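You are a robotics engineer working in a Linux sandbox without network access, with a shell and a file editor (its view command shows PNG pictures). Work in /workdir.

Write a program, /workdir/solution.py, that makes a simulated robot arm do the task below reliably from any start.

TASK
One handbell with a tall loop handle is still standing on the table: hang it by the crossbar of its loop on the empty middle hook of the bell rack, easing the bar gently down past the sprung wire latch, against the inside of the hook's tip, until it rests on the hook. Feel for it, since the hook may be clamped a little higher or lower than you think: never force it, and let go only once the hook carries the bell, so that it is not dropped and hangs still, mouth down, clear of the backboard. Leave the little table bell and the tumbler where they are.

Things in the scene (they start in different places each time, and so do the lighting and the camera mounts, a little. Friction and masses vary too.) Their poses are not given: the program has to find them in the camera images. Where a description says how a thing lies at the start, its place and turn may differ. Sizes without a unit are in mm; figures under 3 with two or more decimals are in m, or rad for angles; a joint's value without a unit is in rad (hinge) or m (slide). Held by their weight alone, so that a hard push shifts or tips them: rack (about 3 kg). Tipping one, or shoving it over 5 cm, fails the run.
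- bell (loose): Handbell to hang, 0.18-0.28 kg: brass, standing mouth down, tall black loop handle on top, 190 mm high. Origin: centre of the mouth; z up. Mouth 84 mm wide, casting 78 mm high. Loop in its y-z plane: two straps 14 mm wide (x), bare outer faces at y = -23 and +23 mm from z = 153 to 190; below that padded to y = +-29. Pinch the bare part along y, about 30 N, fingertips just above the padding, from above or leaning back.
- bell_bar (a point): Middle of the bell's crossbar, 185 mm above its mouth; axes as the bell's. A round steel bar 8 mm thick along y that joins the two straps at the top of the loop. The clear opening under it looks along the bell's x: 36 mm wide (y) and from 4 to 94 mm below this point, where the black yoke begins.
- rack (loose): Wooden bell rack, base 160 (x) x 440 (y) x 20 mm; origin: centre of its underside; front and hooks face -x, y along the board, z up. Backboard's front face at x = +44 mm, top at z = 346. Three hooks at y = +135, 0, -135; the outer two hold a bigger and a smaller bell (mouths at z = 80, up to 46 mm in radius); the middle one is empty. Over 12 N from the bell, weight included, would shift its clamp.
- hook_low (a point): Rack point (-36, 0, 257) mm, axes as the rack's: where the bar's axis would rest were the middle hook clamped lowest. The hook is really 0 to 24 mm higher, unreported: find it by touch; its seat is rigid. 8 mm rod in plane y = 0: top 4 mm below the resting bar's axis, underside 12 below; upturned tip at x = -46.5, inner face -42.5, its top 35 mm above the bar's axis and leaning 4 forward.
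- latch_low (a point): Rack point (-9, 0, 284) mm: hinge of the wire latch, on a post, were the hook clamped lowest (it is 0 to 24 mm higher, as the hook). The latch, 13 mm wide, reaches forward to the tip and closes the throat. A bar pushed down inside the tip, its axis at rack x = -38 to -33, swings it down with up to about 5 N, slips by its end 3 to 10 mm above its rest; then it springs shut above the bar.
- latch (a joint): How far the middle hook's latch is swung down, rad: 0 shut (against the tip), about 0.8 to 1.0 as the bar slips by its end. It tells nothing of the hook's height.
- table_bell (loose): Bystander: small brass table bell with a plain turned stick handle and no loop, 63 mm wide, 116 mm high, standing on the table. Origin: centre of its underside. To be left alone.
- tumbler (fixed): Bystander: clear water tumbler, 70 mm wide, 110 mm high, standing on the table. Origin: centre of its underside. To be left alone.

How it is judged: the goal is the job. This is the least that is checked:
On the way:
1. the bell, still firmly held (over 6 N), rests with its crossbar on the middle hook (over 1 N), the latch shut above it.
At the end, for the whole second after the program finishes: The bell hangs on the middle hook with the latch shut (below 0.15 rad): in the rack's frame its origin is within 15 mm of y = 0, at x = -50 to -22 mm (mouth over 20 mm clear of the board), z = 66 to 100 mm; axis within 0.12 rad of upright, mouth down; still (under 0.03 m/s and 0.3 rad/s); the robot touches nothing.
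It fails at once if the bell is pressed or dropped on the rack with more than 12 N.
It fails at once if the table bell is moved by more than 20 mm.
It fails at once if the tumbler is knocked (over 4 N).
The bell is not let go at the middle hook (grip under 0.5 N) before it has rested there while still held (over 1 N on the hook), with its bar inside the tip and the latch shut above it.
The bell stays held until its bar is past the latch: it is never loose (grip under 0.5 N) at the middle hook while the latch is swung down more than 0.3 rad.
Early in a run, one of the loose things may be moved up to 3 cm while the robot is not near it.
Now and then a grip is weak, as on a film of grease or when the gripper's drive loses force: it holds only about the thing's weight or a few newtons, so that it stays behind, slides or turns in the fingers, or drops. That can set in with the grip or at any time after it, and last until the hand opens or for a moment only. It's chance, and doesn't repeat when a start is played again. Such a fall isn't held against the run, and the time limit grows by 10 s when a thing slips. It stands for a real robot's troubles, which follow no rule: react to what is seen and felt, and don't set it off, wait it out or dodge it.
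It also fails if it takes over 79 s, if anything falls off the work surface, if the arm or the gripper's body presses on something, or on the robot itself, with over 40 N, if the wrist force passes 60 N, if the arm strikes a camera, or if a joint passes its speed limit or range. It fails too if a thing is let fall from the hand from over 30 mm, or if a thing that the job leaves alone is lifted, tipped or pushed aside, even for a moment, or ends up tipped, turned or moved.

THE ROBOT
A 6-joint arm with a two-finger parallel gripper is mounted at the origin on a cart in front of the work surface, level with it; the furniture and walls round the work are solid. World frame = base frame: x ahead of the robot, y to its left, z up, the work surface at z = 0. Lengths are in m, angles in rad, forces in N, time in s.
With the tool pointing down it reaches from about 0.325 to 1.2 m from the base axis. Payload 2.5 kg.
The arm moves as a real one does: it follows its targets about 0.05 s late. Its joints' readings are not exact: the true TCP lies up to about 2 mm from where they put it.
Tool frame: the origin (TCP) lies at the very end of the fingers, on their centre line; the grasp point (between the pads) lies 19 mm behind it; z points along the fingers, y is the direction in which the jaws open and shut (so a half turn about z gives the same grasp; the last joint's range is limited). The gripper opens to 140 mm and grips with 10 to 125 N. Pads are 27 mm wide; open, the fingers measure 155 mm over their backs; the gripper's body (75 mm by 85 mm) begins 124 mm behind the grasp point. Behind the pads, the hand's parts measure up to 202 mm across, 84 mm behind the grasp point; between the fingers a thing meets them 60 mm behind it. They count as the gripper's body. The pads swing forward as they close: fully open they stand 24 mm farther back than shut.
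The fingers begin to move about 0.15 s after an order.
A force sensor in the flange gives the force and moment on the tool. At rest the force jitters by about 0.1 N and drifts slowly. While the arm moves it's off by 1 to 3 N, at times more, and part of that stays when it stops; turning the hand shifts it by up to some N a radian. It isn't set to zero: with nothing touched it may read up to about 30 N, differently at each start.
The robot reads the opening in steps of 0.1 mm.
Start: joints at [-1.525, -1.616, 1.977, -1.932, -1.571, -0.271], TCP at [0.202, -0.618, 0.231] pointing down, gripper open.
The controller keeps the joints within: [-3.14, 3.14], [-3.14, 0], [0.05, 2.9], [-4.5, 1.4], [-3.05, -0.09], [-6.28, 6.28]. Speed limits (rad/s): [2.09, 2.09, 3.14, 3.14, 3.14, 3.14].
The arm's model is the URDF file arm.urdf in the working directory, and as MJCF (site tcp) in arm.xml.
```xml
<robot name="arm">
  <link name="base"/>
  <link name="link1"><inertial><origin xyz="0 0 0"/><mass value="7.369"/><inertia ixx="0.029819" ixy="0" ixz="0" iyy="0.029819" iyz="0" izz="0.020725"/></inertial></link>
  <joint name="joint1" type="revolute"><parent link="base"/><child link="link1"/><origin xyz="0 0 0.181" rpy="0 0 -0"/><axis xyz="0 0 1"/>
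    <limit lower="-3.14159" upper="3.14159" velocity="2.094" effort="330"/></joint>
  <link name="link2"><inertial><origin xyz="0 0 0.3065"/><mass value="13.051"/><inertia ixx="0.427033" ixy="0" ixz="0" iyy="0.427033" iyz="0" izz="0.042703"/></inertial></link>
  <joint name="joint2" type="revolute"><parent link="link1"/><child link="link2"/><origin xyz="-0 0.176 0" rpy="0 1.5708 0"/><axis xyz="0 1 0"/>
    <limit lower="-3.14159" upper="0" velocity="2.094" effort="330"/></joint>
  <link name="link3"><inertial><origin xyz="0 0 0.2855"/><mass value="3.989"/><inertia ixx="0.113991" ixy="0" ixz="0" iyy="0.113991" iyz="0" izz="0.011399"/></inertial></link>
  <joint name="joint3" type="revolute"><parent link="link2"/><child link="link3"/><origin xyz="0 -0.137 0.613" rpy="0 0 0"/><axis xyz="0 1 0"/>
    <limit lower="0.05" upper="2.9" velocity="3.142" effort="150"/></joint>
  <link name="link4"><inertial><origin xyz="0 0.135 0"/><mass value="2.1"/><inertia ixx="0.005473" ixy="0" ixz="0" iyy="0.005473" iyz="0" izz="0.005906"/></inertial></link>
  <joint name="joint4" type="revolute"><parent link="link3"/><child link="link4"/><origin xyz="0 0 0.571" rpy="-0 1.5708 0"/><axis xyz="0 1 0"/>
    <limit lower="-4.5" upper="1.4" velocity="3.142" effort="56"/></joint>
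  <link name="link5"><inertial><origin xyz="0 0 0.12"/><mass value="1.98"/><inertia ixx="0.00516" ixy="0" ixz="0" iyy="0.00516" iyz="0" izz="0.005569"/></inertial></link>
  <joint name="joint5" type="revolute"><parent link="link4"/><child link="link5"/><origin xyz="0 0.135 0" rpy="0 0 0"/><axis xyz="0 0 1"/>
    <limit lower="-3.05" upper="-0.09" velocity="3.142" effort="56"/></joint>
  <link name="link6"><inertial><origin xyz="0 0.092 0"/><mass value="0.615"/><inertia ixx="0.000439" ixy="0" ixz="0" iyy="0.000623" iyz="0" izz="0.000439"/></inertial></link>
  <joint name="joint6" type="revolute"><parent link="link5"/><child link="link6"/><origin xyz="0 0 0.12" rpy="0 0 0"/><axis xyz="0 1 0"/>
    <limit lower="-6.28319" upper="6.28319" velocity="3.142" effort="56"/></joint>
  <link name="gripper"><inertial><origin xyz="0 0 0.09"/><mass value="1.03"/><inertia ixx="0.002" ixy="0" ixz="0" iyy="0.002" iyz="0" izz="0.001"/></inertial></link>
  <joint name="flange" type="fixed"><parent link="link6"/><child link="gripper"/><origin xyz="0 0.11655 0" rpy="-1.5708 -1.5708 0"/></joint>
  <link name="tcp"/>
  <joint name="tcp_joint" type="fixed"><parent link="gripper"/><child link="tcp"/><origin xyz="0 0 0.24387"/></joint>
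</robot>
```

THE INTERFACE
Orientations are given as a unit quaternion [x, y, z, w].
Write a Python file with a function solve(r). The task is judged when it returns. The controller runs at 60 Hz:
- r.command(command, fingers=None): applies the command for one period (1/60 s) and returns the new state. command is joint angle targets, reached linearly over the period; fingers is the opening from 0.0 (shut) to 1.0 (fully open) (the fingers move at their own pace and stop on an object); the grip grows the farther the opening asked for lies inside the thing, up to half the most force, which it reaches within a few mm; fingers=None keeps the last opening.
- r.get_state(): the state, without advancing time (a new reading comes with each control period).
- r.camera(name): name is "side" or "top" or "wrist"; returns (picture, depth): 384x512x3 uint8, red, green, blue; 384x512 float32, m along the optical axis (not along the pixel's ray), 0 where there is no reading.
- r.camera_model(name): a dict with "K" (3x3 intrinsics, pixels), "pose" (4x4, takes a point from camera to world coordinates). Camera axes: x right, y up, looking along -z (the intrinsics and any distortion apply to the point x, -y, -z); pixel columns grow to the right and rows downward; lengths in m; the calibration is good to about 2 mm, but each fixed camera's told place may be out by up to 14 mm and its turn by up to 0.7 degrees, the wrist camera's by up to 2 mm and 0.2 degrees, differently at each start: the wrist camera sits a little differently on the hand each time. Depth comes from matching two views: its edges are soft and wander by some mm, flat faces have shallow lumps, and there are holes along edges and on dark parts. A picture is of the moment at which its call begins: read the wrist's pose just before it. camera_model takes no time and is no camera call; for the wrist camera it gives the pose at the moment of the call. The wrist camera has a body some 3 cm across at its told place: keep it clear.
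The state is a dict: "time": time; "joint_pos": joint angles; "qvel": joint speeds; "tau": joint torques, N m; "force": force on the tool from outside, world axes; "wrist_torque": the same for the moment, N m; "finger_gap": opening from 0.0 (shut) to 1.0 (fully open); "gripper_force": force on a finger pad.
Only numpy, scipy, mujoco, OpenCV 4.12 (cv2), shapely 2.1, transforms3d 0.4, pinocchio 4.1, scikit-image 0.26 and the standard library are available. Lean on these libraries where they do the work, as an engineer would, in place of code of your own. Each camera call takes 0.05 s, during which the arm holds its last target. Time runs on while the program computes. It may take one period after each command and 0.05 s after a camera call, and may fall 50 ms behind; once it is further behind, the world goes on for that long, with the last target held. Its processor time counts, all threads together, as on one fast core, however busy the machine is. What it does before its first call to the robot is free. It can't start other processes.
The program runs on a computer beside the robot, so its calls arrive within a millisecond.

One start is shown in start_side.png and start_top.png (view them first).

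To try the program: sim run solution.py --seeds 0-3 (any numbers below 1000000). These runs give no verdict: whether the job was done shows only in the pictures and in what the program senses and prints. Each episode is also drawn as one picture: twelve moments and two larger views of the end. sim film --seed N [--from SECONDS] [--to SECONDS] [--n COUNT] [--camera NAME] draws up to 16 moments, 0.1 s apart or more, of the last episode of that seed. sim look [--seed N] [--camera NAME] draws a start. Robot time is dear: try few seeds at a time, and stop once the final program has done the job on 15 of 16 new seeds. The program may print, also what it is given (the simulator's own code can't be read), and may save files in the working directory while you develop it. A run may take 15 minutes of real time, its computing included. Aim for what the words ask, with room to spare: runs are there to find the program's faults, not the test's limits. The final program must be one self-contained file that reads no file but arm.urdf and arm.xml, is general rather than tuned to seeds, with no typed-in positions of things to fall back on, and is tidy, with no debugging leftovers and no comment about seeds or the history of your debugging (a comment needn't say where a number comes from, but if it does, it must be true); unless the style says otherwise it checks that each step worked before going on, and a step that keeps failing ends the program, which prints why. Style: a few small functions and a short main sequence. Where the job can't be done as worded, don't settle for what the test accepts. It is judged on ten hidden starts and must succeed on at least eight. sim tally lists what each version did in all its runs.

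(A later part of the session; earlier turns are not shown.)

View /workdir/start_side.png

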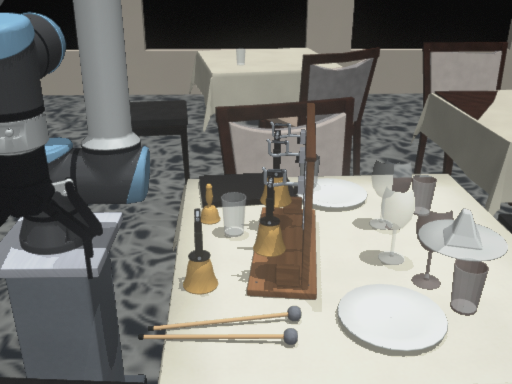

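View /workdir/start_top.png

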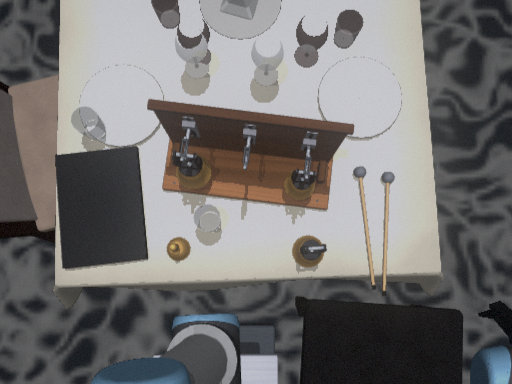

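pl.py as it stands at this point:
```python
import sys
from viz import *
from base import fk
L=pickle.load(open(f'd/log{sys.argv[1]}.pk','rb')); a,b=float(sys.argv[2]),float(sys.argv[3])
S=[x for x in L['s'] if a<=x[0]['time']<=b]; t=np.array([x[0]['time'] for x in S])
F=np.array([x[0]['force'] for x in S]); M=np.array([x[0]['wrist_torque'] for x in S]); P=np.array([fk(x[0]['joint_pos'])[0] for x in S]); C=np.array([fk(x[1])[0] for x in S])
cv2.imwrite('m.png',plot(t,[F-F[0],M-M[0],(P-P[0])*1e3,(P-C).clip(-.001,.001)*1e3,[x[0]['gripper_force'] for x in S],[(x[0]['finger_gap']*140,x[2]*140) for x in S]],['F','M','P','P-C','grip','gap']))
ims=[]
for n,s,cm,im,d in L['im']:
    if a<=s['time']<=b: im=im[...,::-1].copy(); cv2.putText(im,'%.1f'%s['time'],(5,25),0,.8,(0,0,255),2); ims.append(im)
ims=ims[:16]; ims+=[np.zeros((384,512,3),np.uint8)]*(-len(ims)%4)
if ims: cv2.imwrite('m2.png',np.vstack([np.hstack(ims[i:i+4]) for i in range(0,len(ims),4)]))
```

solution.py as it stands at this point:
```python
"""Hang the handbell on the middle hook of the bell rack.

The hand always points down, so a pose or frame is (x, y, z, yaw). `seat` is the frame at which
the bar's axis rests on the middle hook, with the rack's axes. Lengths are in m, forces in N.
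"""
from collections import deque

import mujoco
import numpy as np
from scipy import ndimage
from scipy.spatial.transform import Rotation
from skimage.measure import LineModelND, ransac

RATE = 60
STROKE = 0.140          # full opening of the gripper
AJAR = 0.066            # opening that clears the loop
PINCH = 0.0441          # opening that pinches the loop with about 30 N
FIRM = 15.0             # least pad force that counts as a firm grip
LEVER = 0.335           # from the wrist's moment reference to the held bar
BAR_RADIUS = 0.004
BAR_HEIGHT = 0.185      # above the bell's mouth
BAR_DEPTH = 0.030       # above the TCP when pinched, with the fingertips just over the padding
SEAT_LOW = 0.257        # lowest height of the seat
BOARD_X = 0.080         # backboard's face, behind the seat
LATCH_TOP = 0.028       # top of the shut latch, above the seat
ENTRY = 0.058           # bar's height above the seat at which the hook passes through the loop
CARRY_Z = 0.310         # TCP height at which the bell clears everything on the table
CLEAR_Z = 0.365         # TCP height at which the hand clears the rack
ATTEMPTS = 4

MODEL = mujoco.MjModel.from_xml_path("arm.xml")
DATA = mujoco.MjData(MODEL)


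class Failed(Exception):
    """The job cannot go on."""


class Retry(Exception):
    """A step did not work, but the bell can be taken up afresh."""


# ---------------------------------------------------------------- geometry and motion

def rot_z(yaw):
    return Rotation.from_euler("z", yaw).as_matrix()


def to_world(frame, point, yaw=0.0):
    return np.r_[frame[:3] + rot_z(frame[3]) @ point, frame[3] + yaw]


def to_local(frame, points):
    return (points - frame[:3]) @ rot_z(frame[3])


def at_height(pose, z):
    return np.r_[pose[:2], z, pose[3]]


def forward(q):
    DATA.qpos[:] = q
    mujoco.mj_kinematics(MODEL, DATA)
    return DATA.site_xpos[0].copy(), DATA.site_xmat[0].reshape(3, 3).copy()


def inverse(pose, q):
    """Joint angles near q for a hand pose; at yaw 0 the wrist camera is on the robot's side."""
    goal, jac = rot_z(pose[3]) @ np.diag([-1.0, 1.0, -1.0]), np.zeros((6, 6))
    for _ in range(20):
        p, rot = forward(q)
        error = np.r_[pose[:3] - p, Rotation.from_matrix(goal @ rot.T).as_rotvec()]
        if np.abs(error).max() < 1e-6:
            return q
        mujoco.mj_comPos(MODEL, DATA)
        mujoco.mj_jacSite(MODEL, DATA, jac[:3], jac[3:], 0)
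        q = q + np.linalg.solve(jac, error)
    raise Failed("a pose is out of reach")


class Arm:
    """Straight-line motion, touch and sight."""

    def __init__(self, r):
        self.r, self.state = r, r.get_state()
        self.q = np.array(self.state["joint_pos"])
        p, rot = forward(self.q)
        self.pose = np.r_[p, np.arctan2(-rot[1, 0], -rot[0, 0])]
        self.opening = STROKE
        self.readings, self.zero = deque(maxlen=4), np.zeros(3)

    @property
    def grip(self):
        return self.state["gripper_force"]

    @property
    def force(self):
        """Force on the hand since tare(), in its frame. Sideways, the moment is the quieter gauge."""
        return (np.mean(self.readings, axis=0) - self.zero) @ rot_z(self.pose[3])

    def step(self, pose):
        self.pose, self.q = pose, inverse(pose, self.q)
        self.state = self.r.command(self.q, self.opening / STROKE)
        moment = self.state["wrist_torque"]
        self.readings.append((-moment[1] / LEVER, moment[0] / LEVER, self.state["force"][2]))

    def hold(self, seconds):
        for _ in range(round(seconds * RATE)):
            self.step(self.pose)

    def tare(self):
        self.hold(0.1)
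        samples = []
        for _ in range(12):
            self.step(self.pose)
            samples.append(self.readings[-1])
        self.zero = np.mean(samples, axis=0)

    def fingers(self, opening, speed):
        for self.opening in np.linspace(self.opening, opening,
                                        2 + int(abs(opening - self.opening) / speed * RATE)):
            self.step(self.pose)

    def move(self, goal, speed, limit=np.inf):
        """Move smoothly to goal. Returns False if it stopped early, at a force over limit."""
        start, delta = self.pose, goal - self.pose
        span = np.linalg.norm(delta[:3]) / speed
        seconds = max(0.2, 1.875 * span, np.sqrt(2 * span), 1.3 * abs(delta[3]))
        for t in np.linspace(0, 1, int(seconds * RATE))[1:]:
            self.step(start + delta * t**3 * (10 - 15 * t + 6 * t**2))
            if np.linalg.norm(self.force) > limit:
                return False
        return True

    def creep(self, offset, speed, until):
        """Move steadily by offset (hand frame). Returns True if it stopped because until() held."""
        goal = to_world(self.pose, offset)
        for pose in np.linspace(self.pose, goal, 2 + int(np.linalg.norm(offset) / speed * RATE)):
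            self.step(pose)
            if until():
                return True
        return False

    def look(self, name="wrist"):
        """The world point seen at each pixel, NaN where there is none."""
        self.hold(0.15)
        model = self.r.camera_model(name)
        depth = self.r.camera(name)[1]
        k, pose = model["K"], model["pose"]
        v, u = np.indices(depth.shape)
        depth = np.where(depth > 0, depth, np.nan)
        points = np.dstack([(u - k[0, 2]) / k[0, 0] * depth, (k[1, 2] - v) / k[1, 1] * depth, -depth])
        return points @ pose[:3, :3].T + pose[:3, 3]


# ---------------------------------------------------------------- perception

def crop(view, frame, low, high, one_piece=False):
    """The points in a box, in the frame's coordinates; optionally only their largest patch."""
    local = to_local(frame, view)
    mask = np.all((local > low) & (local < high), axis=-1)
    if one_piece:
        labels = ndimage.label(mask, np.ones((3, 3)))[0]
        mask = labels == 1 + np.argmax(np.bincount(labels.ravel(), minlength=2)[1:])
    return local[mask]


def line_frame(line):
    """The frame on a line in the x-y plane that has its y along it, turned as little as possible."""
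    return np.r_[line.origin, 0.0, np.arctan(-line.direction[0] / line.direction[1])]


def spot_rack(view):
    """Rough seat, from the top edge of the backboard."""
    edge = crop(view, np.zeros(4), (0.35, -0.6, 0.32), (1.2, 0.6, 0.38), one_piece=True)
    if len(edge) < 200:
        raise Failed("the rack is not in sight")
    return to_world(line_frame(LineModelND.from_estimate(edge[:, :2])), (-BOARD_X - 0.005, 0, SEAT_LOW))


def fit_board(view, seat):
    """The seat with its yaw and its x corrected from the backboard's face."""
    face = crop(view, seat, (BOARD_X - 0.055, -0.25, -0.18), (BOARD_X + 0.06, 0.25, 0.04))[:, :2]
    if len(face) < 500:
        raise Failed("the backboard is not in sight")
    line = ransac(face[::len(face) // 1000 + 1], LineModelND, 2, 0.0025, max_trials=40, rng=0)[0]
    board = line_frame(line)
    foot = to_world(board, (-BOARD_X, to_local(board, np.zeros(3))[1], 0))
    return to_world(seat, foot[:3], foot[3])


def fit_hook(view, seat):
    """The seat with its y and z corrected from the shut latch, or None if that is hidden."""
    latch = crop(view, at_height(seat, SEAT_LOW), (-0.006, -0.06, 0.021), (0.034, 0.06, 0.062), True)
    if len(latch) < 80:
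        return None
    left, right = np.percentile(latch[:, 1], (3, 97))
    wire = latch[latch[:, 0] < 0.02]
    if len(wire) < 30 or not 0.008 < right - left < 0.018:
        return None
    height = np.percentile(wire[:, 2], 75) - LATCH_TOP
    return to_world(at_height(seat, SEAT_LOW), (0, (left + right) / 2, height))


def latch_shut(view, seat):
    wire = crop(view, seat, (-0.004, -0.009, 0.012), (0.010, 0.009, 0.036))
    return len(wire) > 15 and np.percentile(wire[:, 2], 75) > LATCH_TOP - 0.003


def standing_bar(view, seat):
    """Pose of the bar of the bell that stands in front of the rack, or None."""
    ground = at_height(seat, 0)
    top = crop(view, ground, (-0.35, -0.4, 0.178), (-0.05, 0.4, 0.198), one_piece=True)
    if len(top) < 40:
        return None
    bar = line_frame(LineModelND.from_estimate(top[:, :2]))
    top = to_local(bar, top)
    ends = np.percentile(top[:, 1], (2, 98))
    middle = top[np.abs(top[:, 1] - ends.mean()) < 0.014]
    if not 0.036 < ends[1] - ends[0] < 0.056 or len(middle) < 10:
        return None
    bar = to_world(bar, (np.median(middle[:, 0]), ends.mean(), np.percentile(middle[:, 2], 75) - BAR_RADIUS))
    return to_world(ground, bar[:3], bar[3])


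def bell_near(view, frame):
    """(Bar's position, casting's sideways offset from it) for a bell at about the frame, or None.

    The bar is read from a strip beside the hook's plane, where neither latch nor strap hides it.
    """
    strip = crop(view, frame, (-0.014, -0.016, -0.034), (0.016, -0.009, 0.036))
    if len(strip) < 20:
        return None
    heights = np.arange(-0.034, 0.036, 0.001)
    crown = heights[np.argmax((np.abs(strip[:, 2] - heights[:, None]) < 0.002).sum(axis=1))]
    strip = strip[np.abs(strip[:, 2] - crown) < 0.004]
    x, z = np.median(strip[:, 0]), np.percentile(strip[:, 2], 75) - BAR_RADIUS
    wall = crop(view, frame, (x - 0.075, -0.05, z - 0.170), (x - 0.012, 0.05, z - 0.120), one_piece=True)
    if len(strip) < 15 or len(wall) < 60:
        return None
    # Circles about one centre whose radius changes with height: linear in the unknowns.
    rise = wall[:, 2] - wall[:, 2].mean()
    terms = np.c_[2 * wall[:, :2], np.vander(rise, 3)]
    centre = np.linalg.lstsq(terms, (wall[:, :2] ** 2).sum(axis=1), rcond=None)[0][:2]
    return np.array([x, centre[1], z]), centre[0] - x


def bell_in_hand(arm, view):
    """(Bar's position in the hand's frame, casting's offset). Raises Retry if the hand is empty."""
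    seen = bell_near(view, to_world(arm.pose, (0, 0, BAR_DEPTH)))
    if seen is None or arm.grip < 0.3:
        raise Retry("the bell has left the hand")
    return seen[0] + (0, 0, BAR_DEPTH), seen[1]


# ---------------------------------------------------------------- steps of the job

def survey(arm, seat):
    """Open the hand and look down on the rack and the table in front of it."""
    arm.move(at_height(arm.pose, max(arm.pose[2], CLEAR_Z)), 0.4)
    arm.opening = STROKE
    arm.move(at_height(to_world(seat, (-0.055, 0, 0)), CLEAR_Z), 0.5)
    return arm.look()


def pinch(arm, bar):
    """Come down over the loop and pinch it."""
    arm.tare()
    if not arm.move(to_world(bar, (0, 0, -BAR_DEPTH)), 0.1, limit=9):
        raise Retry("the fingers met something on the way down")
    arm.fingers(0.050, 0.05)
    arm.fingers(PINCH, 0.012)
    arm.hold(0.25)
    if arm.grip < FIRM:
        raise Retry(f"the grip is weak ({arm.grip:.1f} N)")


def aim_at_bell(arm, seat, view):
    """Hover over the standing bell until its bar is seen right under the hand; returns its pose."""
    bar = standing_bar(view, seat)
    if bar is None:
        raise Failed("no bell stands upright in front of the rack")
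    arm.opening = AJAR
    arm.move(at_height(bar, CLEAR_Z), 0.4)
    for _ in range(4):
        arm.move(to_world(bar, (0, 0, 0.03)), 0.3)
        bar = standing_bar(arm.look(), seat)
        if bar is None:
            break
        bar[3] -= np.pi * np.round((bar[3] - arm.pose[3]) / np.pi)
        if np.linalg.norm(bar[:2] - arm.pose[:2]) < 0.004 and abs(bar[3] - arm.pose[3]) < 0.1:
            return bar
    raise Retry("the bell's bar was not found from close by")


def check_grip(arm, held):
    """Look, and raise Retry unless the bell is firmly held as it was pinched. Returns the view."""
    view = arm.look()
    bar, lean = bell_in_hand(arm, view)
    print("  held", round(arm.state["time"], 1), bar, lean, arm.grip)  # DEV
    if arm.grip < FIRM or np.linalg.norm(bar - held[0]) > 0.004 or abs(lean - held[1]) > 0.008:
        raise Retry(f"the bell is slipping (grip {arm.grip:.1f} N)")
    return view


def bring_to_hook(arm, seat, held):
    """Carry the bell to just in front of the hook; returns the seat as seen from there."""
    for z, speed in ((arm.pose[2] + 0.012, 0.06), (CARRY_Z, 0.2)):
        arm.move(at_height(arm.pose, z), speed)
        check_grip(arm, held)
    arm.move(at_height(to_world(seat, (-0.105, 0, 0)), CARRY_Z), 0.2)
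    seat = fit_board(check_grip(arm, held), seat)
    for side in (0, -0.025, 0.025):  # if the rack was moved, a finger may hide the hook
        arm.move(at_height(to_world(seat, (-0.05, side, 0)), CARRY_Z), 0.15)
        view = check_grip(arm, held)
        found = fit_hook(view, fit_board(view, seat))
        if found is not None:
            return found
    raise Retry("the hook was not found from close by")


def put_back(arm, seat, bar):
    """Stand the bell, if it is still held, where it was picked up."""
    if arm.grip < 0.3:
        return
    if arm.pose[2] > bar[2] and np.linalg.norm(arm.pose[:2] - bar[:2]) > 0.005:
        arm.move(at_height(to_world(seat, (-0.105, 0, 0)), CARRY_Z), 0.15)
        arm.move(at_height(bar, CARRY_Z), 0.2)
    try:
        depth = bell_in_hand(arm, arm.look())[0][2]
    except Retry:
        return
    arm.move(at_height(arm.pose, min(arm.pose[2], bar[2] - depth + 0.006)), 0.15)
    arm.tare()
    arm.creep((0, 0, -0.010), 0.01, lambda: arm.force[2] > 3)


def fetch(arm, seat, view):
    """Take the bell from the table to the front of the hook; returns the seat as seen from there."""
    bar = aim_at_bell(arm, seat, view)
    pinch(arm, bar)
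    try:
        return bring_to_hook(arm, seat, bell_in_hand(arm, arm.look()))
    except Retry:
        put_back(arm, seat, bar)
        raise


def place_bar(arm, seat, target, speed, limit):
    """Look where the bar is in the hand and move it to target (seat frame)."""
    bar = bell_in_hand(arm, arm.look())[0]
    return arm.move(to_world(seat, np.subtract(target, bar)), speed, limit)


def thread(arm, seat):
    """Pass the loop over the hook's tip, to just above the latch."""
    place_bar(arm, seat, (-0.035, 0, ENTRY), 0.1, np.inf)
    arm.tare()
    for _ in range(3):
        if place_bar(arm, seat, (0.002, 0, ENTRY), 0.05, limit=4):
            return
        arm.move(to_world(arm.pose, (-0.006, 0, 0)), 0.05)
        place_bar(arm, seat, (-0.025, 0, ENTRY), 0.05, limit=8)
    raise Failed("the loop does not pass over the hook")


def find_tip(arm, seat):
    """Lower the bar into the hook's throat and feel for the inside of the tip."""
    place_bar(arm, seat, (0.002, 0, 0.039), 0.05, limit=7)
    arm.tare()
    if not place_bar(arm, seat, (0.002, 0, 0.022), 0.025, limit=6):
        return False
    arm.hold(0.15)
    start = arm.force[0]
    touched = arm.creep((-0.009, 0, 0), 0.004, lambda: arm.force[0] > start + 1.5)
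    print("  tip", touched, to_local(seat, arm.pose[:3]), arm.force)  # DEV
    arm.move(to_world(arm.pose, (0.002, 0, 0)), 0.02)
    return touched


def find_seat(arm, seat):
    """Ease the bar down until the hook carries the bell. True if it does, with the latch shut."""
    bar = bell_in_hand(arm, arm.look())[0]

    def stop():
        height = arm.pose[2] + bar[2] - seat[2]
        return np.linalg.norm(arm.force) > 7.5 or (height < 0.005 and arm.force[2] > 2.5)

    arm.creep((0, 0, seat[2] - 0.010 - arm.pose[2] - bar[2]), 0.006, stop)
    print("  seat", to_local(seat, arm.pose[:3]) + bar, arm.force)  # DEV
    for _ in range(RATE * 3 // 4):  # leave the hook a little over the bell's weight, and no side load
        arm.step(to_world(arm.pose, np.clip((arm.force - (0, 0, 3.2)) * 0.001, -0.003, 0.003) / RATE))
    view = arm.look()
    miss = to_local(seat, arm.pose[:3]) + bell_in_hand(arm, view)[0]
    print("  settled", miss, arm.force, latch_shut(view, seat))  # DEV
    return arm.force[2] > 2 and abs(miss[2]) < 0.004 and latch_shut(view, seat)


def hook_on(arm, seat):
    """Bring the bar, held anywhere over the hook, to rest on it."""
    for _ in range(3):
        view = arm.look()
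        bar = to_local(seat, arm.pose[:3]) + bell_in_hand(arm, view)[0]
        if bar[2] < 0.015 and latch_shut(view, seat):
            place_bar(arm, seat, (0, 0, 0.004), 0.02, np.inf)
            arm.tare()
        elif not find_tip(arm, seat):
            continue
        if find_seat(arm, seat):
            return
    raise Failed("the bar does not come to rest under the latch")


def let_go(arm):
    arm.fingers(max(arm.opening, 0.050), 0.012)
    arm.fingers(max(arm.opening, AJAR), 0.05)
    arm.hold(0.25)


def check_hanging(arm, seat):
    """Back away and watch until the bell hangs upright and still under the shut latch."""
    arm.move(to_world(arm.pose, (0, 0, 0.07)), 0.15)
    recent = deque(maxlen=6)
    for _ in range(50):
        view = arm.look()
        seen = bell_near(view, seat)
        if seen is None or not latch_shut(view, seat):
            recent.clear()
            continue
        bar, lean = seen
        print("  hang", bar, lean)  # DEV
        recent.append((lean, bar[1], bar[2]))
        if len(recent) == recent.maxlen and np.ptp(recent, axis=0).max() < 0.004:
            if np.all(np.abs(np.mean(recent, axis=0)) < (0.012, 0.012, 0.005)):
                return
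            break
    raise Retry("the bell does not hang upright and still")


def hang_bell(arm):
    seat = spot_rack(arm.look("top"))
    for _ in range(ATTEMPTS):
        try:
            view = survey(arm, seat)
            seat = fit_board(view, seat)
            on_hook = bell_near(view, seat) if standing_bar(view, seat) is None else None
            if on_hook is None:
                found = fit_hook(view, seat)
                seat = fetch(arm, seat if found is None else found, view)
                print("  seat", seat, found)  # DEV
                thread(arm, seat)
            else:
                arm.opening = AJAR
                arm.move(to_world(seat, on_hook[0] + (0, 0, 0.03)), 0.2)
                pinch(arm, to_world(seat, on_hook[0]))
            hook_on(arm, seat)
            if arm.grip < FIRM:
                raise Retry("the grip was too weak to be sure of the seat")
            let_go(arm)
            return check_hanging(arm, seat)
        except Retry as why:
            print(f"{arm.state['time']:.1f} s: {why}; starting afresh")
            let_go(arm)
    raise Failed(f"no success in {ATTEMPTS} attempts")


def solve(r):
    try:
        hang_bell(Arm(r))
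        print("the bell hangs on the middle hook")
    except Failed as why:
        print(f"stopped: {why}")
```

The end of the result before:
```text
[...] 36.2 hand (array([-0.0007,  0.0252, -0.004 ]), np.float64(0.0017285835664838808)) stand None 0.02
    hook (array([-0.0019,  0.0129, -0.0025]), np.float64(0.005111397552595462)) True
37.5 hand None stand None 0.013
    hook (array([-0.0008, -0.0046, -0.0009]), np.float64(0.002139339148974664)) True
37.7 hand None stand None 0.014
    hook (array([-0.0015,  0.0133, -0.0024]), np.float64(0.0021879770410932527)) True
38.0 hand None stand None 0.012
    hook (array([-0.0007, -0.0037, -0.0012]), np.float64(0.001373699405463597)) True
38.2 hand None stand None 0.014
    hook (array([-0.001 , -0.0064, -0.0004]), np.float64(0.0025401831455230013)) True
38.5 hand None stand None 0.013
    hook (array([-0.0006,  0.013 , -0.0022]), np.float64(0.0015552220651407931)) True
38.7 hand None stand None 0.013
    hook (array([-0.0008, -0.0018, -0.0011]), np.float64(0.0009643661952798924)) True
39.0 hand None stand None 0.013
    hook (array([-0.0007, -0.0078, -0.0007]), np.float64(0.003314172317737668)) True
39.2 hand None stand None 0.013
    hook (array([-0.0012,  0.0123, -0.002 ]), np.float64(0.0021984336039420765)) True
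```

```bash
cd /workdir; cat solution.py wrap.py > dev.py; sim run dev.py --seeds 0-3
```

```text
seed 0: ran (31.35 s, 0.07 s of it while the program computed)
  peaks (forces smoothed over 0.04 s; joint_speed as a share of its limit): {'wrist_N': 5.58, 'joint_speed': 0.72}
  printed:
      held 9.4 [-0.0013 -0.0006  0.0291] 0.0016806693913221007 29.3204203248024
      held 10.9 [-0.0012 -0.0004  0.0291] 0.002857593515836001 29.320627078413963
      held 12.7 [-0.0011 -0.0004  0.029 ] 0.0016195912194590673 29.32644970715046
      held 13.7 [-0.0009 -0.0004  0.0289] 0.0024429329781842186 29.32191677391529
      seat [ 0.6002 -0.0986  0.2773 -0.147 ] [ 0.6004 -0.0989  0.2763 -0.145 ]
      tip True [-0.0043  0.0005 -0.0073] [1.0491 0.087  2.4658]
      seat [-0.0031  0.0001 -0.001 ] [0.6015 0.054  2.8432]
      settled [-0.0025  0.0001 -0.0011] [ 0.6857 -0.001   2.5449] True
      hang [-0.0002 -0.0009 -0.0014] 0.00247648715550027
      hang [-0.0004 -0.0017 -0.0015] 0.003449163083689137
      hang [-0.0008 -0.001  -0.0013] 0.0021415383796065013
      hang [-0.0006 -0.0003 -0.0013] 0.0015656945877427402
      hang [-0.0005 -0.0011 -0.0013] 0.002578486329078463
      hang [-0.0003 -0.0015 -0.0014] 0.003998706130141166
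    the bell hangs on the middle hook
    LOG 2 end 29.9833
seed 1: ran (32.84 s, 0.06 s of it while the program computed)
  peaks (forces smoothed over 0.04 s; joint_speed as a share of its limit): {'wrist_N': 5.95, 'joint_speed': 0.73}
  printed:
      held 10.6 [-0.0003 -0.0017  0.0294] 0.0009655139981499258 29.347137361764908
      held 12.1 [-0.0008 -0.0021  0.0293] 0.0013159864622424799 29.349828734993935
      held 14.1 [-0.0004 -0.0018  0.0293] 0.0019175796306545353 29.359402656555176
      held 15.2 [-0.0005 -0.0018  0.0295] 0.0014628594951719709 29.353381767868996
      seat [ 0.6074 -0.1023  0.2728 -0.1317] [ 0.6077 -0.1035  0.2721 -0.1304]
      tip True [-0.0046  0.0017 -0.0074] [0.6641 0.0076 2.0385]
      seat [-0.0032 -0.0001 -0.0011] [1.2549 0.0588 2.6224]
      settled [-0.0021 -0.0006 -0.0011] [ 0.5971 -0.0033  3.1539] True
      hang [-0.0005 -0.0006 -0.0016] 0.0005984224334075254
      hang [-0.0009 -0.0002 -0.0012] 0.0006954259415104689
      hang [-0.001  -0.0004 -0.0017] 0.0014118261050311358
      hang [-0.0008 -0.0006 -0.0017] 0.0009416345124237863
      hang [-0.0009 -0.0004 -0.0014] 0.0008113304037876529
      hang [-0.0007 -0.0007 -0.0014] 9.775343668096494e-05
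    the bell hangs on the middle hook
    LOG 3 end 31.4833
seed 2: ran (32.27 s, 0.07 s of it while the program computed)
  peaks (forces smoothed over 0.04 s; joint_speed as a share of its limit): {'wrist_N': 5.61, 'joint_speed': 0.73}
  printed:
      held 10.1 [-0.0003  0.0001  0.029 ] 0.001677358852574786 29.365411922335625
      held 11.7 [-0.      0.0001  0.0294] 0.0006627997285208064 29.37571294605732
      held 13.6 [-0.0002  0.0003  0.0293] 0.0003794146753548105 29.376570358872414
      held 14.6 [0.0001 0.0003 0.029 ] 0.0021348125388158386 29.374205768108368
      seat [ 0.6225 -0.0774  0.2718 -0.1252] [ 0.623  -0.0765  0.2711 -0.1252]
      tip True [-0.0044 -0.0004 -0.0073] [0.8128 0.0229 1.981 ]
      seat [-0.0028 -0.     -0.0015] [1.1295 0.062  2.5621]
      settled [-0.0016 -0.0001 -0.0015] [0.6889 0.0201 3.0078] True
      hang [-0.001   0.0005 -0.0018] 0.0012787809579524333
      hang [-0.0011  0.0011 -0.0018] 0.0011154498124835996
      hang [-0.0012  0.0006 -0.0018] 0.0006910048926719582
      hang [-0.0012  0.0005 -0.0015] 0.0013692200750340315
      hang [-0.0011  0.0008 -0.001 ] 0.0017377363146504799
      hang [-0.001   0.0009 -0.0018] 0.0007106325663566311
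    the bell hangs on the middle hook
    LOG 1 end 30.9
seed 3: ran (33.24 s, 0.06 s of it while the program computed)
  peaks (forces smoothed over 0.04 s; joint_speed as a share of its limit): {'wrist_N': 6.17, 'joint_speed': 0.74}
  printed:
      held 10.7 [-0.0003 -0.0005  0.0291] 0.0016183352436124948 28.82691666483879
      held 12.2 [-0.0003 -0.0008  0.0292] 0.0017319941226295826 28.839101940393448
      held 14.3 [-0.0003 -0.0007  0.0291] 0.0022048228314362384 28.836306184530258
      held 15.3 [-0.0003 -0.001   0.0289] 0.0023543961142602383 28.833873867988586
      seat [ 0.6139 -0.0931  0.261   0.0226] [ 0.6139 -0.0931  0.2595  0.0233]
      tip True [-0.0043  0.0011 -0.0069] [0.8737 0.0226 1.5926]
      seat [-0.0027  0.0002 -0.0017] [1.5409 0.1197 2.8339]
      settled [-0.0015 -0.0002 -0.0014] [ 0.5896 -0.0079  2.9832] True
      hang [-0.0007 -0.0006 -0.002 ] 0.00038881746348787136
      hang [-0.0004  0.0002 -0.0016] 0.00028559710553308147
      hang [-0.0008 -0.0003 -0.0021] 0.0014550095437567854
      hang [-0.0006 -0.0004 -0.0015] 0.0013855100733629316
      hang [-0.0002 -0.0006 -0.0019] -0.000133119491231963
      hang [-0.0004 -0.0003 -0.0019] 4.1192169107090156e-05
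    the bell hangs on the middle hook
    LOG 4 end 31.8833
seed 0 drawn, picture: /workdir/pics/film_7_0.png
seed 1 drawn, picture: /workdir/pics/film_7_1.png
seed 2 drawn, picture: /workdir/pics/film_7_2.png
seed 3 drawn, picture: /workdir/pics/film_7_3.png
4 run
```

```bash
cd /workdir; python pl.py 2 15 30
```

View /workdir/m.png

View /workdir/pics/film_7_0.png

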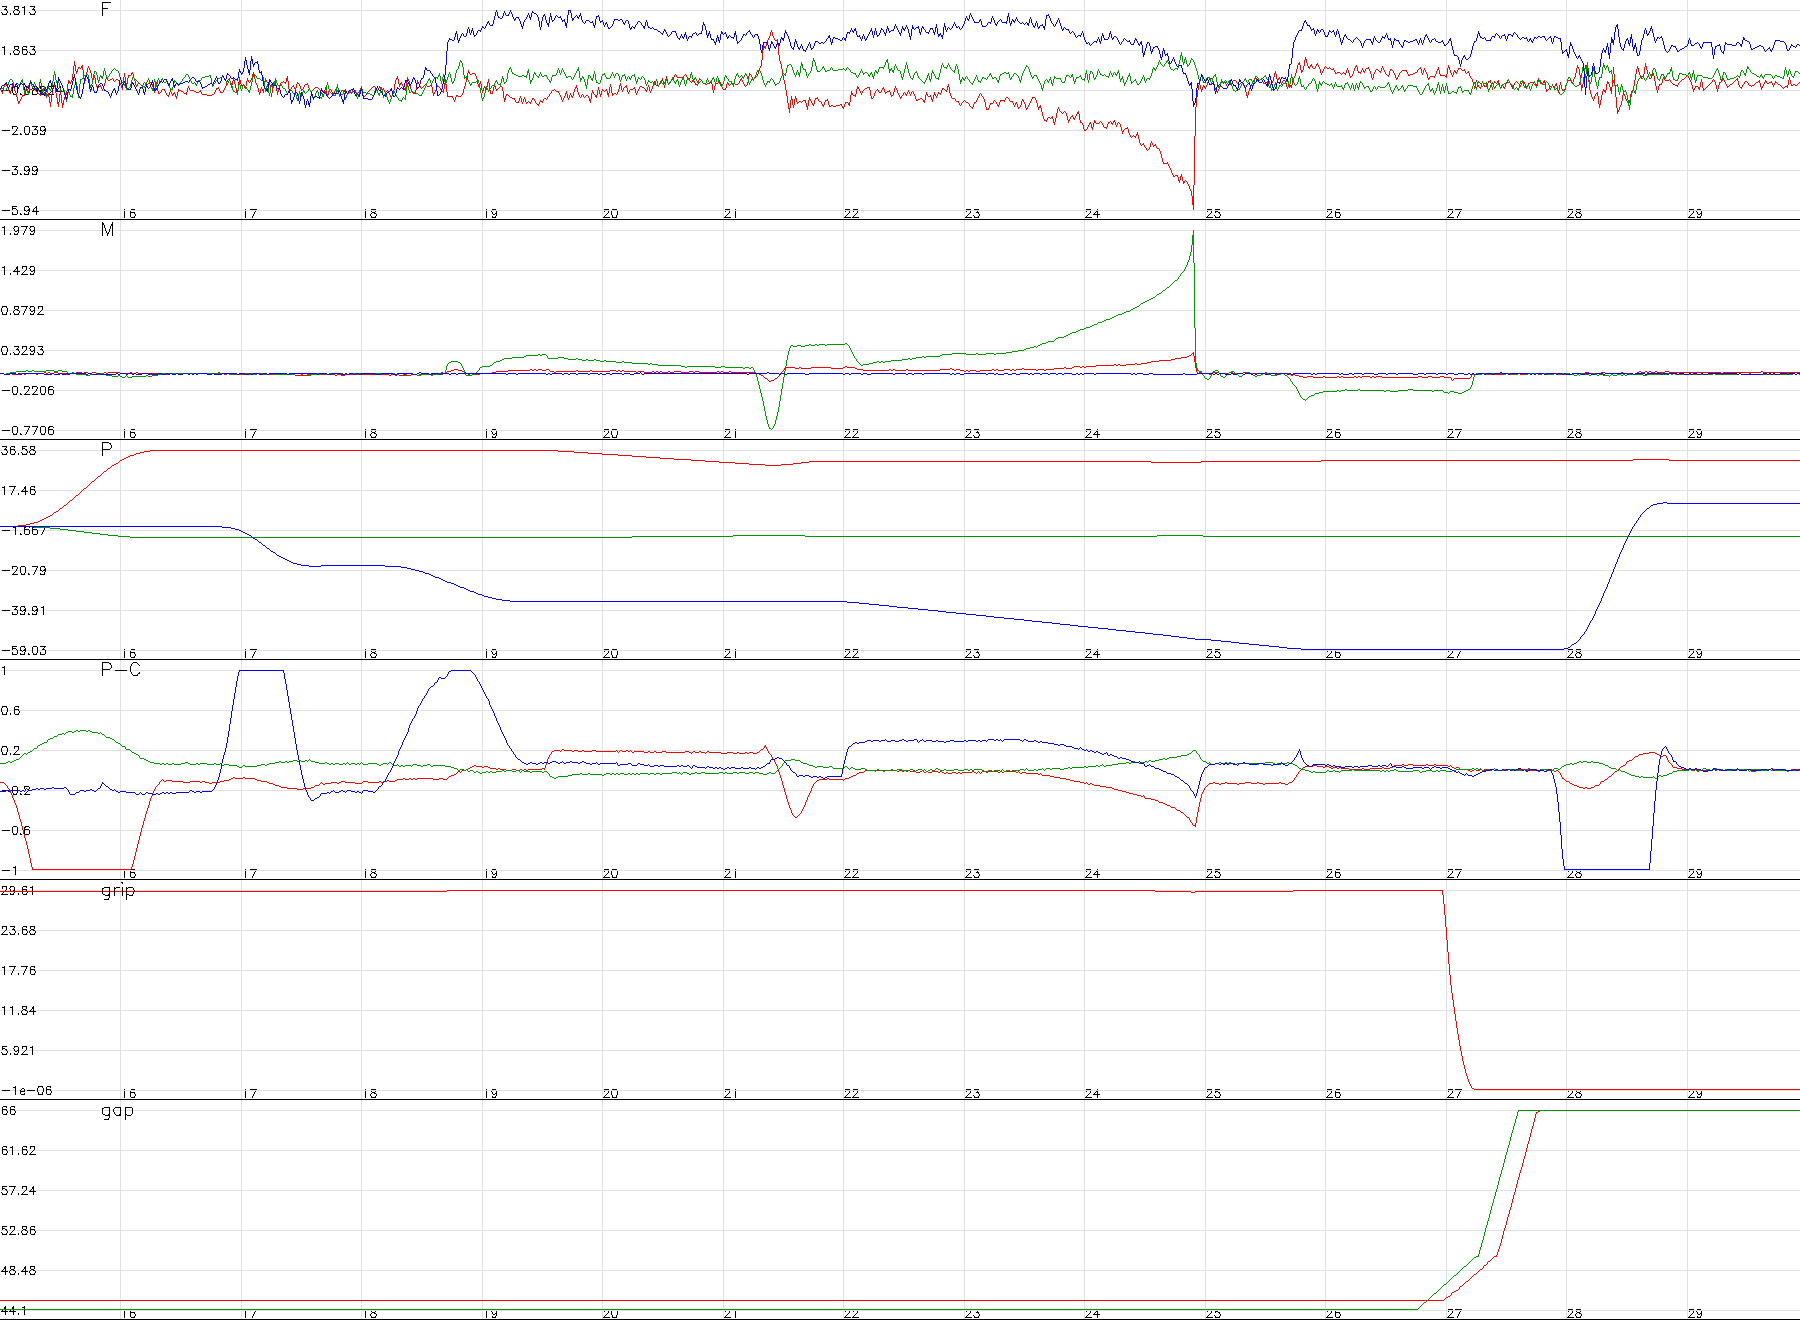

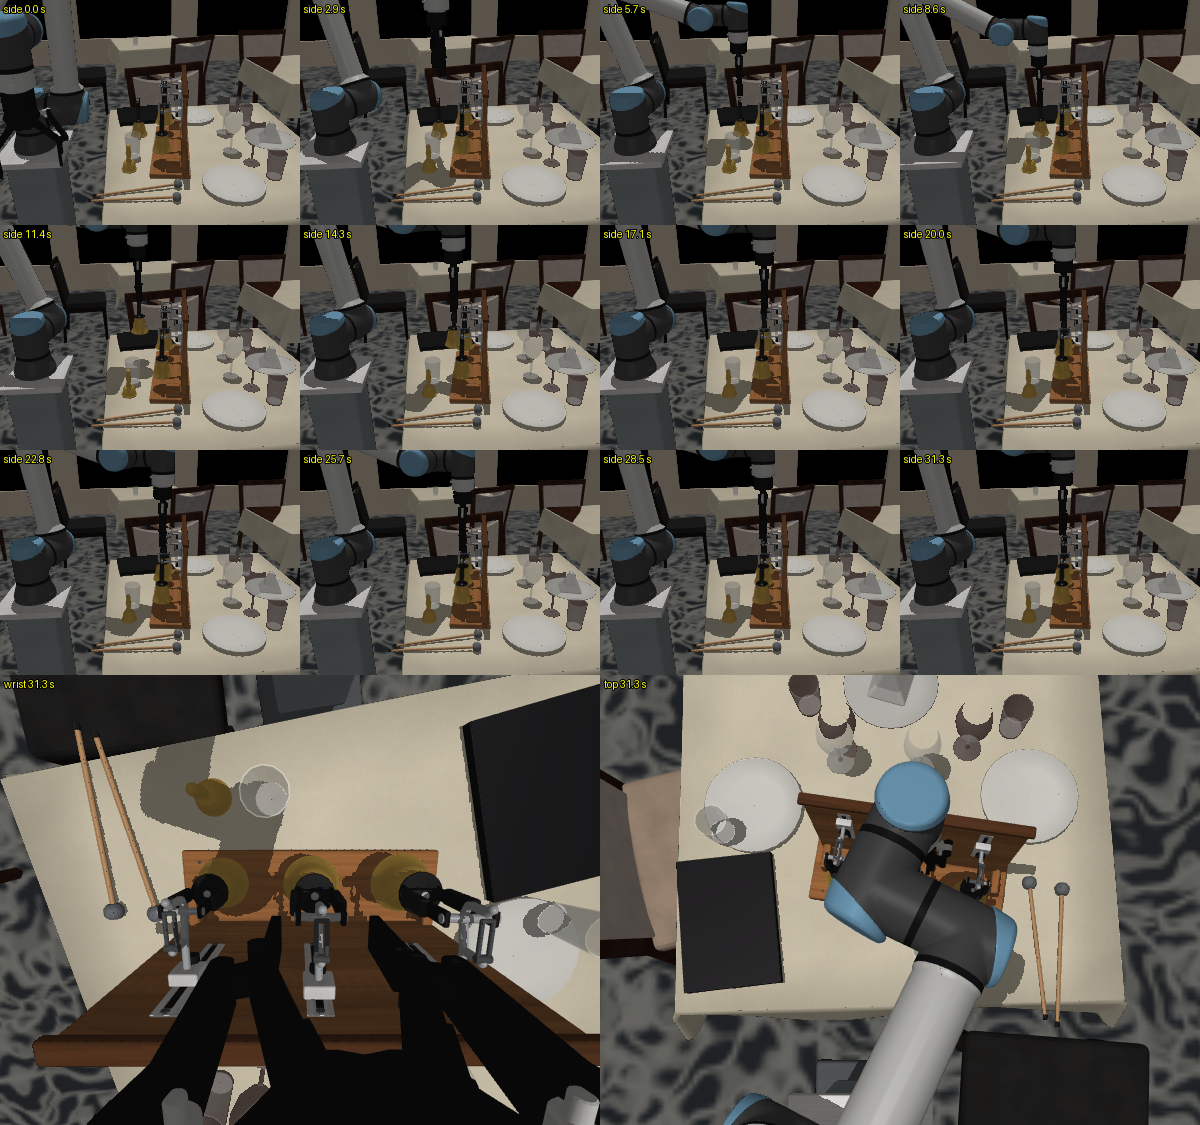

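```bash
cd /workdir; python - <<'E'
s=open('solution.py').read()
a=s.index('def find_seat'); b=s.index('def let_go')
s=s[:a]+'''def ease_down(arm, seat):
    """Lower the bar slowly until the seat stops it; the latch may push back harder, but not much."""
    depth = bell_in_hand(arm, arm.look())[0][2]

    def height():
        return arm.pose[2] + depth - seat[2]

    arm.creep((0, 0, -height() - 0.010), 0.006,
              lambda: np.linalg.norm(arm.force) > 8 or (height() < 0.005 and arm.force[2] > 2.5))
    print("  seat", height(), arm.force)  # DEV


def under_latch(arm, seat):
    """Whether the held bar is seen low in the hook, with the latch shut above it."""
    view = arm.look()
    bar = to_local(seat, arm.pose[:3]) + bell_in_hand(arm, view)[0]
    print("  under", bar, arm.force, latch_shut(view, seat))  # DEV
    return -0.006 < bar[2] < 0.012 and abs(bar[0]) < 0.01 and latch_shut(view, seat)


def rest_on_seat(arm, seat):
    """Feel for the seat with a freshly zeroed sensor. True once it carries the bell."""
    place_bar(arm, seat, (0, 0, 0.003), 0.02, limit=np.inf)
    arm.tare()
    ease_down(arm, seat)
    for _ in range(RATE * 3 // 4):  # leave the hook a little over the bell's weight, and no side load
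        arm.step(to_world(arm.pose, np.clip((arm.force - (0, 0, 3.2)) * 0.001, -0.003, 0.003) / RATE))
    return under_latch(arm, seat) and arm.force[2] > 2


def hook_on(arm, seat):
    """Bring the bar, held anywhere over the hook, to rest on it."""
    for _ in range(5):
        if under_latch(arm, seat):
            if rest_on_seat(arm, seat):
                return
        elif find_tip(arm, seat):
            ease_down(arm, seat)
    raise Failed("the bar does not come to rest under the latch")


'''+s[b:]
s=s.replace('        print("  hang", bar, lean)  # DEV\n','').replace("            if np.all(np.abs(np.mean(recent","            print('  hang', np.mean(recent, axis=0), np.ptp(recent, axis=0))  # DEV\n            if np.all(np.abs(np.mean(recent")
s=s.replace('    print("  held", round(arm.state["time"], 1), bar, lean, arm.grip)  # DEV\n','').replace('        raise Retry(f"the bell is slip','        print("  held", bar, lean, held)  # DEV\n        raise Retry(f"the bell is slip')
open('solution.py','w').write(s)
E
cat solution.py wrap.py > dev.py; sim run dev.py --seeds 4-11 | grep -v drawn
```

```text
seed 4: ran (34.61 s, 0.06 s of it while the program computed)
  peaks (forces smoothed over 0.04 s; joint_speed as a share of its limit): {'wrist_N': 5.73, 'joint_speed': 0.74}
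  printed:
      seat [ 0.6018 -0.081   0.2804  0.1196] [ 0.6022 -0.0812  0.2795  0.1215]
      under [0.0018 0.0001 0.058 ] [-0.0377  0.0133  0.2481] True
      tip True [-0.0039  0.0004 -0.0066] [1.0691 0.0929 2.662 ]
      seat -0.0017178286782780772 [1.0035 0.1264 2.6387]
      under [-0.0022 -0.     -0.0015] [1.3957 0.1943 3.4267] True
      seat -0.0026139391625646935 [-0.5919  0.329   3.0843]
      under [-0.0005  0.     -0.0023] [-0.0376 -0.0131  3.1948] True
      hang [-0.0002 -0.0012 -0.0018] [0.001  0.0004 0.0006]
    the bell hangs on the middle hook
    LOG 7 end 33.25
seed 5: ran (33.6 s, 0.08 s of it while the program computed)
  peaks (forces smoothed over 0.04 s; joint_speed as a share of its limit): {'wrist_N': 5.79, 'joint_speed': 0.73}
  printed:
      seat [ 0.6073 -0.0965  0.264  -0.0834] [ 0.6074 -0.0963  0.2631 -0.0821]
      under [ 0.0019 -0.      0.0581] [-0.0766 -0.0386 -0.0604] True
      tip True [-0.0045  0.0002 -0.0072] [ 0.8108 -0.1376  2.6437]
      seat -0.0015093167238595662 [ 1.1457 -0.043   2.8487]
      under [-0.0029  0.     -0.0011] [1.5316 0.019  3.6054] True
      seat -0.0020235722128461586 [-0.3703  0.0788  2.5541]
      under [-0.0006  0.     -0.0019] [ 0.0088 -0.0775  3.245 ] True
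      hang [ 0.002   0.0003 -0.002 ] [0.002  0.0003 0.0004]
    the bell hangs on the middle hook
    LOG 5 end 32.2167
seed 6: ran (35.03 s, 0.06 s of it while the program computed)
  peaks (forces smoothed over 0.04 s; joint_speed as a share of its limit): {'wrist_N': 5.79, 'joint_speed': 0.75}
  printed:
      seat [ 0.6126 -0.0667  0.283  -0.0393] [ 0.6129 -0.0662  0.2822 -0.0373]
      under [0.0021 0.0002 0.0579] [-0.0118 -0.003  -0.1828] True
      tip True [-0.0045 -0.0004 -0.0068] [1.0769 0.0686 1.8721]
      seat -0.0017061358529009696 [1.052  0.0848 2.6745]
      under [-0.0025 -0.0001 -0.0013] [1.5165 0.1027 3.4303] True
      seat -0.0025163275723348866 [-0.5123  0.1719  2.9273]
      under [-0.0004 -0.0001 -0.0021] [-0.051  -0.0108  3.4173] True
      hang [ 0.0008 -0.0001 -0.0021] [0.0015 0.0003 0.0004]
    the bell hangs on the middle hook
    LOG 6 end 33.6667
seed 7: ran (56.39 s, 0.11 s of it while the program computed)
  peaks (forces smoothed over 0.04 s; joint_speed as a share of its limit): {'wrist_N': 6.09, 'joint_speed': 0.73}
  printed:
      held [-0.0012 -0.0008  0.0264] 0.01069436286840841 (array([-0.0009, -0.0011,  0.0296]), np.float64(0.0020084636402057233))
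    20.4 s: the bell is slipping (grip 28.0 N); starting afresh
      seat [ 0.6604 -0.0706  0.28    0.08  ] [ 0.6607 -0.0706  0.2791  0.081 ]
      under [ 0.0019 -0.0005  0.0581] [ 0.0057 -0.0048 -0.1033] True
      tip True [-0.0044  0.0006 -0.007 ] [0.9936 0.0766 0.7865]
      seat -0.002123969053377084 [1.4989 0.0639 2.72  ]
      under [-0.0035 -0.0002 -0.0013] [1.919  0.0938 3.2812] True
      seat -0.0024552845990288286 [-0.4982  0.1221  2.7032]
      under [-0.0008  0.0001 -0.0022] [-0.0174 -0.0494  3.2191] True
      hang [ 0.0015 -0.0002 -0.0015] [0.0013 0.0002 0.0005]
    the bell hangs on the middle hook
    LOG 11 end 54.9833
seed 8: ran (33.98 s, 0.06 s of it while the program computed)
  peaks (forces smoothed over 0.04 s; joint_speed as a share of its limit): {'wrist_N': 5.71, 'joint_speed': 0.76}
  printed:
      seat [ 0.6044 -0.0562  0.2793 -0.0228] [ 0.6049 -0.0563  0.2785 -0.0225]
      under [ 0.002  -0.0001  0.0578] [ 0.0076 -0.0042  0.2926] True
      tip True [-0.0042  0.0014 -0.007 ] [0.6986 0.0448 1.8574]
      seat -0.0012160481317569638 [1.0421 0.0088 2.771 ]
      under [-0.0025 -0.0002 -0.001 ] [1.4256 0.0629 3.3141] True
      seat -0.0020607637388229683 [-0.3863  0.0031  2.5662]
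      under [-0.0007  0.0003 -0.0017] [0.0225 0.0202 3.078 ] True
      hang [ 0.0025  0.0001 -0.0022] [0.001  0.0002 0.0005]
    the bell hangs on the middle hook
    LOG 9 end 32.6167
seed 9: ran (34.2 s, 0.05 s of it while the program computed)
  peaks (forces smoothed over 0.04 s; joint_speed as a share of its limit): {'wrist_N': 5.57, 'joint_speed': 0.74}
  printed:
      seat [ 0.614  -0.1142  0.2785 -0.0421] [ 0.6142 -0.1143  0.2775 -0.0414]
      under [ 0.0019 -0.0005  0.0583] [-0.0123  0.0085 -0.2805] True
      tip True [-0.0038 -0.0006 -0.0069] [1.1268 0.0169 1.3956]
      seat -0.001324946517821446 [1.2986 0.1006 2.7572]
      under [-0.0016 -0.0003 -0.0011] [1.6808 0.1481 3.4992] True
      seat -0.0020408394500288085 [-0.4756  0.1873  2.8781]
      under [-0.0001  0.0004 -0.0017] [-0.0453  0.0144  3.3458] True
      hang [ 0.0007  0.     -0.0018] [0.0013 0.0003 0.0005]
    the bell hangs on the middle hook
    LOG 10 end 32.85
seed 10: ran (33.49 s, 0.09 s of it while the program computed)
  peaks (forces smoothed over 0.04 s; joint_speed as a share of its limit): {'wrist_N': 5.89, 'joint_speed': 0.72}
  printed:
      seat [ 0.6093 -0.0613  0.2796  0.1426] [ 0.6097 -0.0617  0.2783  0.1426]
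      under [ 0.0022 -0.      0.0581] [0.024  0.0543 0.1869] True
      tip True [-0.0041  0.0009 -0.0074] [ 1.035  -0.067   2.2133]
      seat -0.0011230947103959 [0.9238 0.0144 2.7142]
      under [-0.0027  0.0001 -0.0009] [1.2759 0.072  3.1265] True
      seat -0.0020396358761579636 [-0.5351  0.1675  3.0572]
      under [-0.0001 -0.0001 -0.0015] [0.025  0.0187 3.1186] True
      hang [ 0.0027 -0.0008 -0.0017] [0.0019 0.0005 0.0004]
    the bell hangs on the middle hook
    LOG 8 end 32.1
seed 11: ran (33.33 s, 0.07 s of it while the program computed)
  peaks (forces smoothed over 0.04 s; joint_speed as a share of its limit): {'wrist_N': 6.01, 'joint_speed': 0.74}
  printed:
      seat [ 0.6047 -0.0551  0.2605 -0.1438] [ 0.6049 -0.0553  0.26   -0.1447]
      under [0.002  0.0004 0.058 ] [-0.0045 -0.0068  0.283 ] True
      tip True [-0.0048 -0.0007 -0.0065] [0.9132 0.0929 1.5007]
      seat -0.0021067484073980514 [1.2621 0.089  2.8666]
      under [-0.003  -0.0006 -0.0017] [1.7049 0.0808 3.3861] True
      seat -0.002616809493161898 [-0.6366  0.121   3.1191]
      under [-0.0004 -0.0001 -0.0021] [ 0.0305 -0.0105  3.1795] True
      hang [ 0.0008  0.0007 -0.0021] [0.0021 0.0003 0.0006]
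    the bell hangs on the middle hook
    LOG 12 end 31.9667
8 run
```

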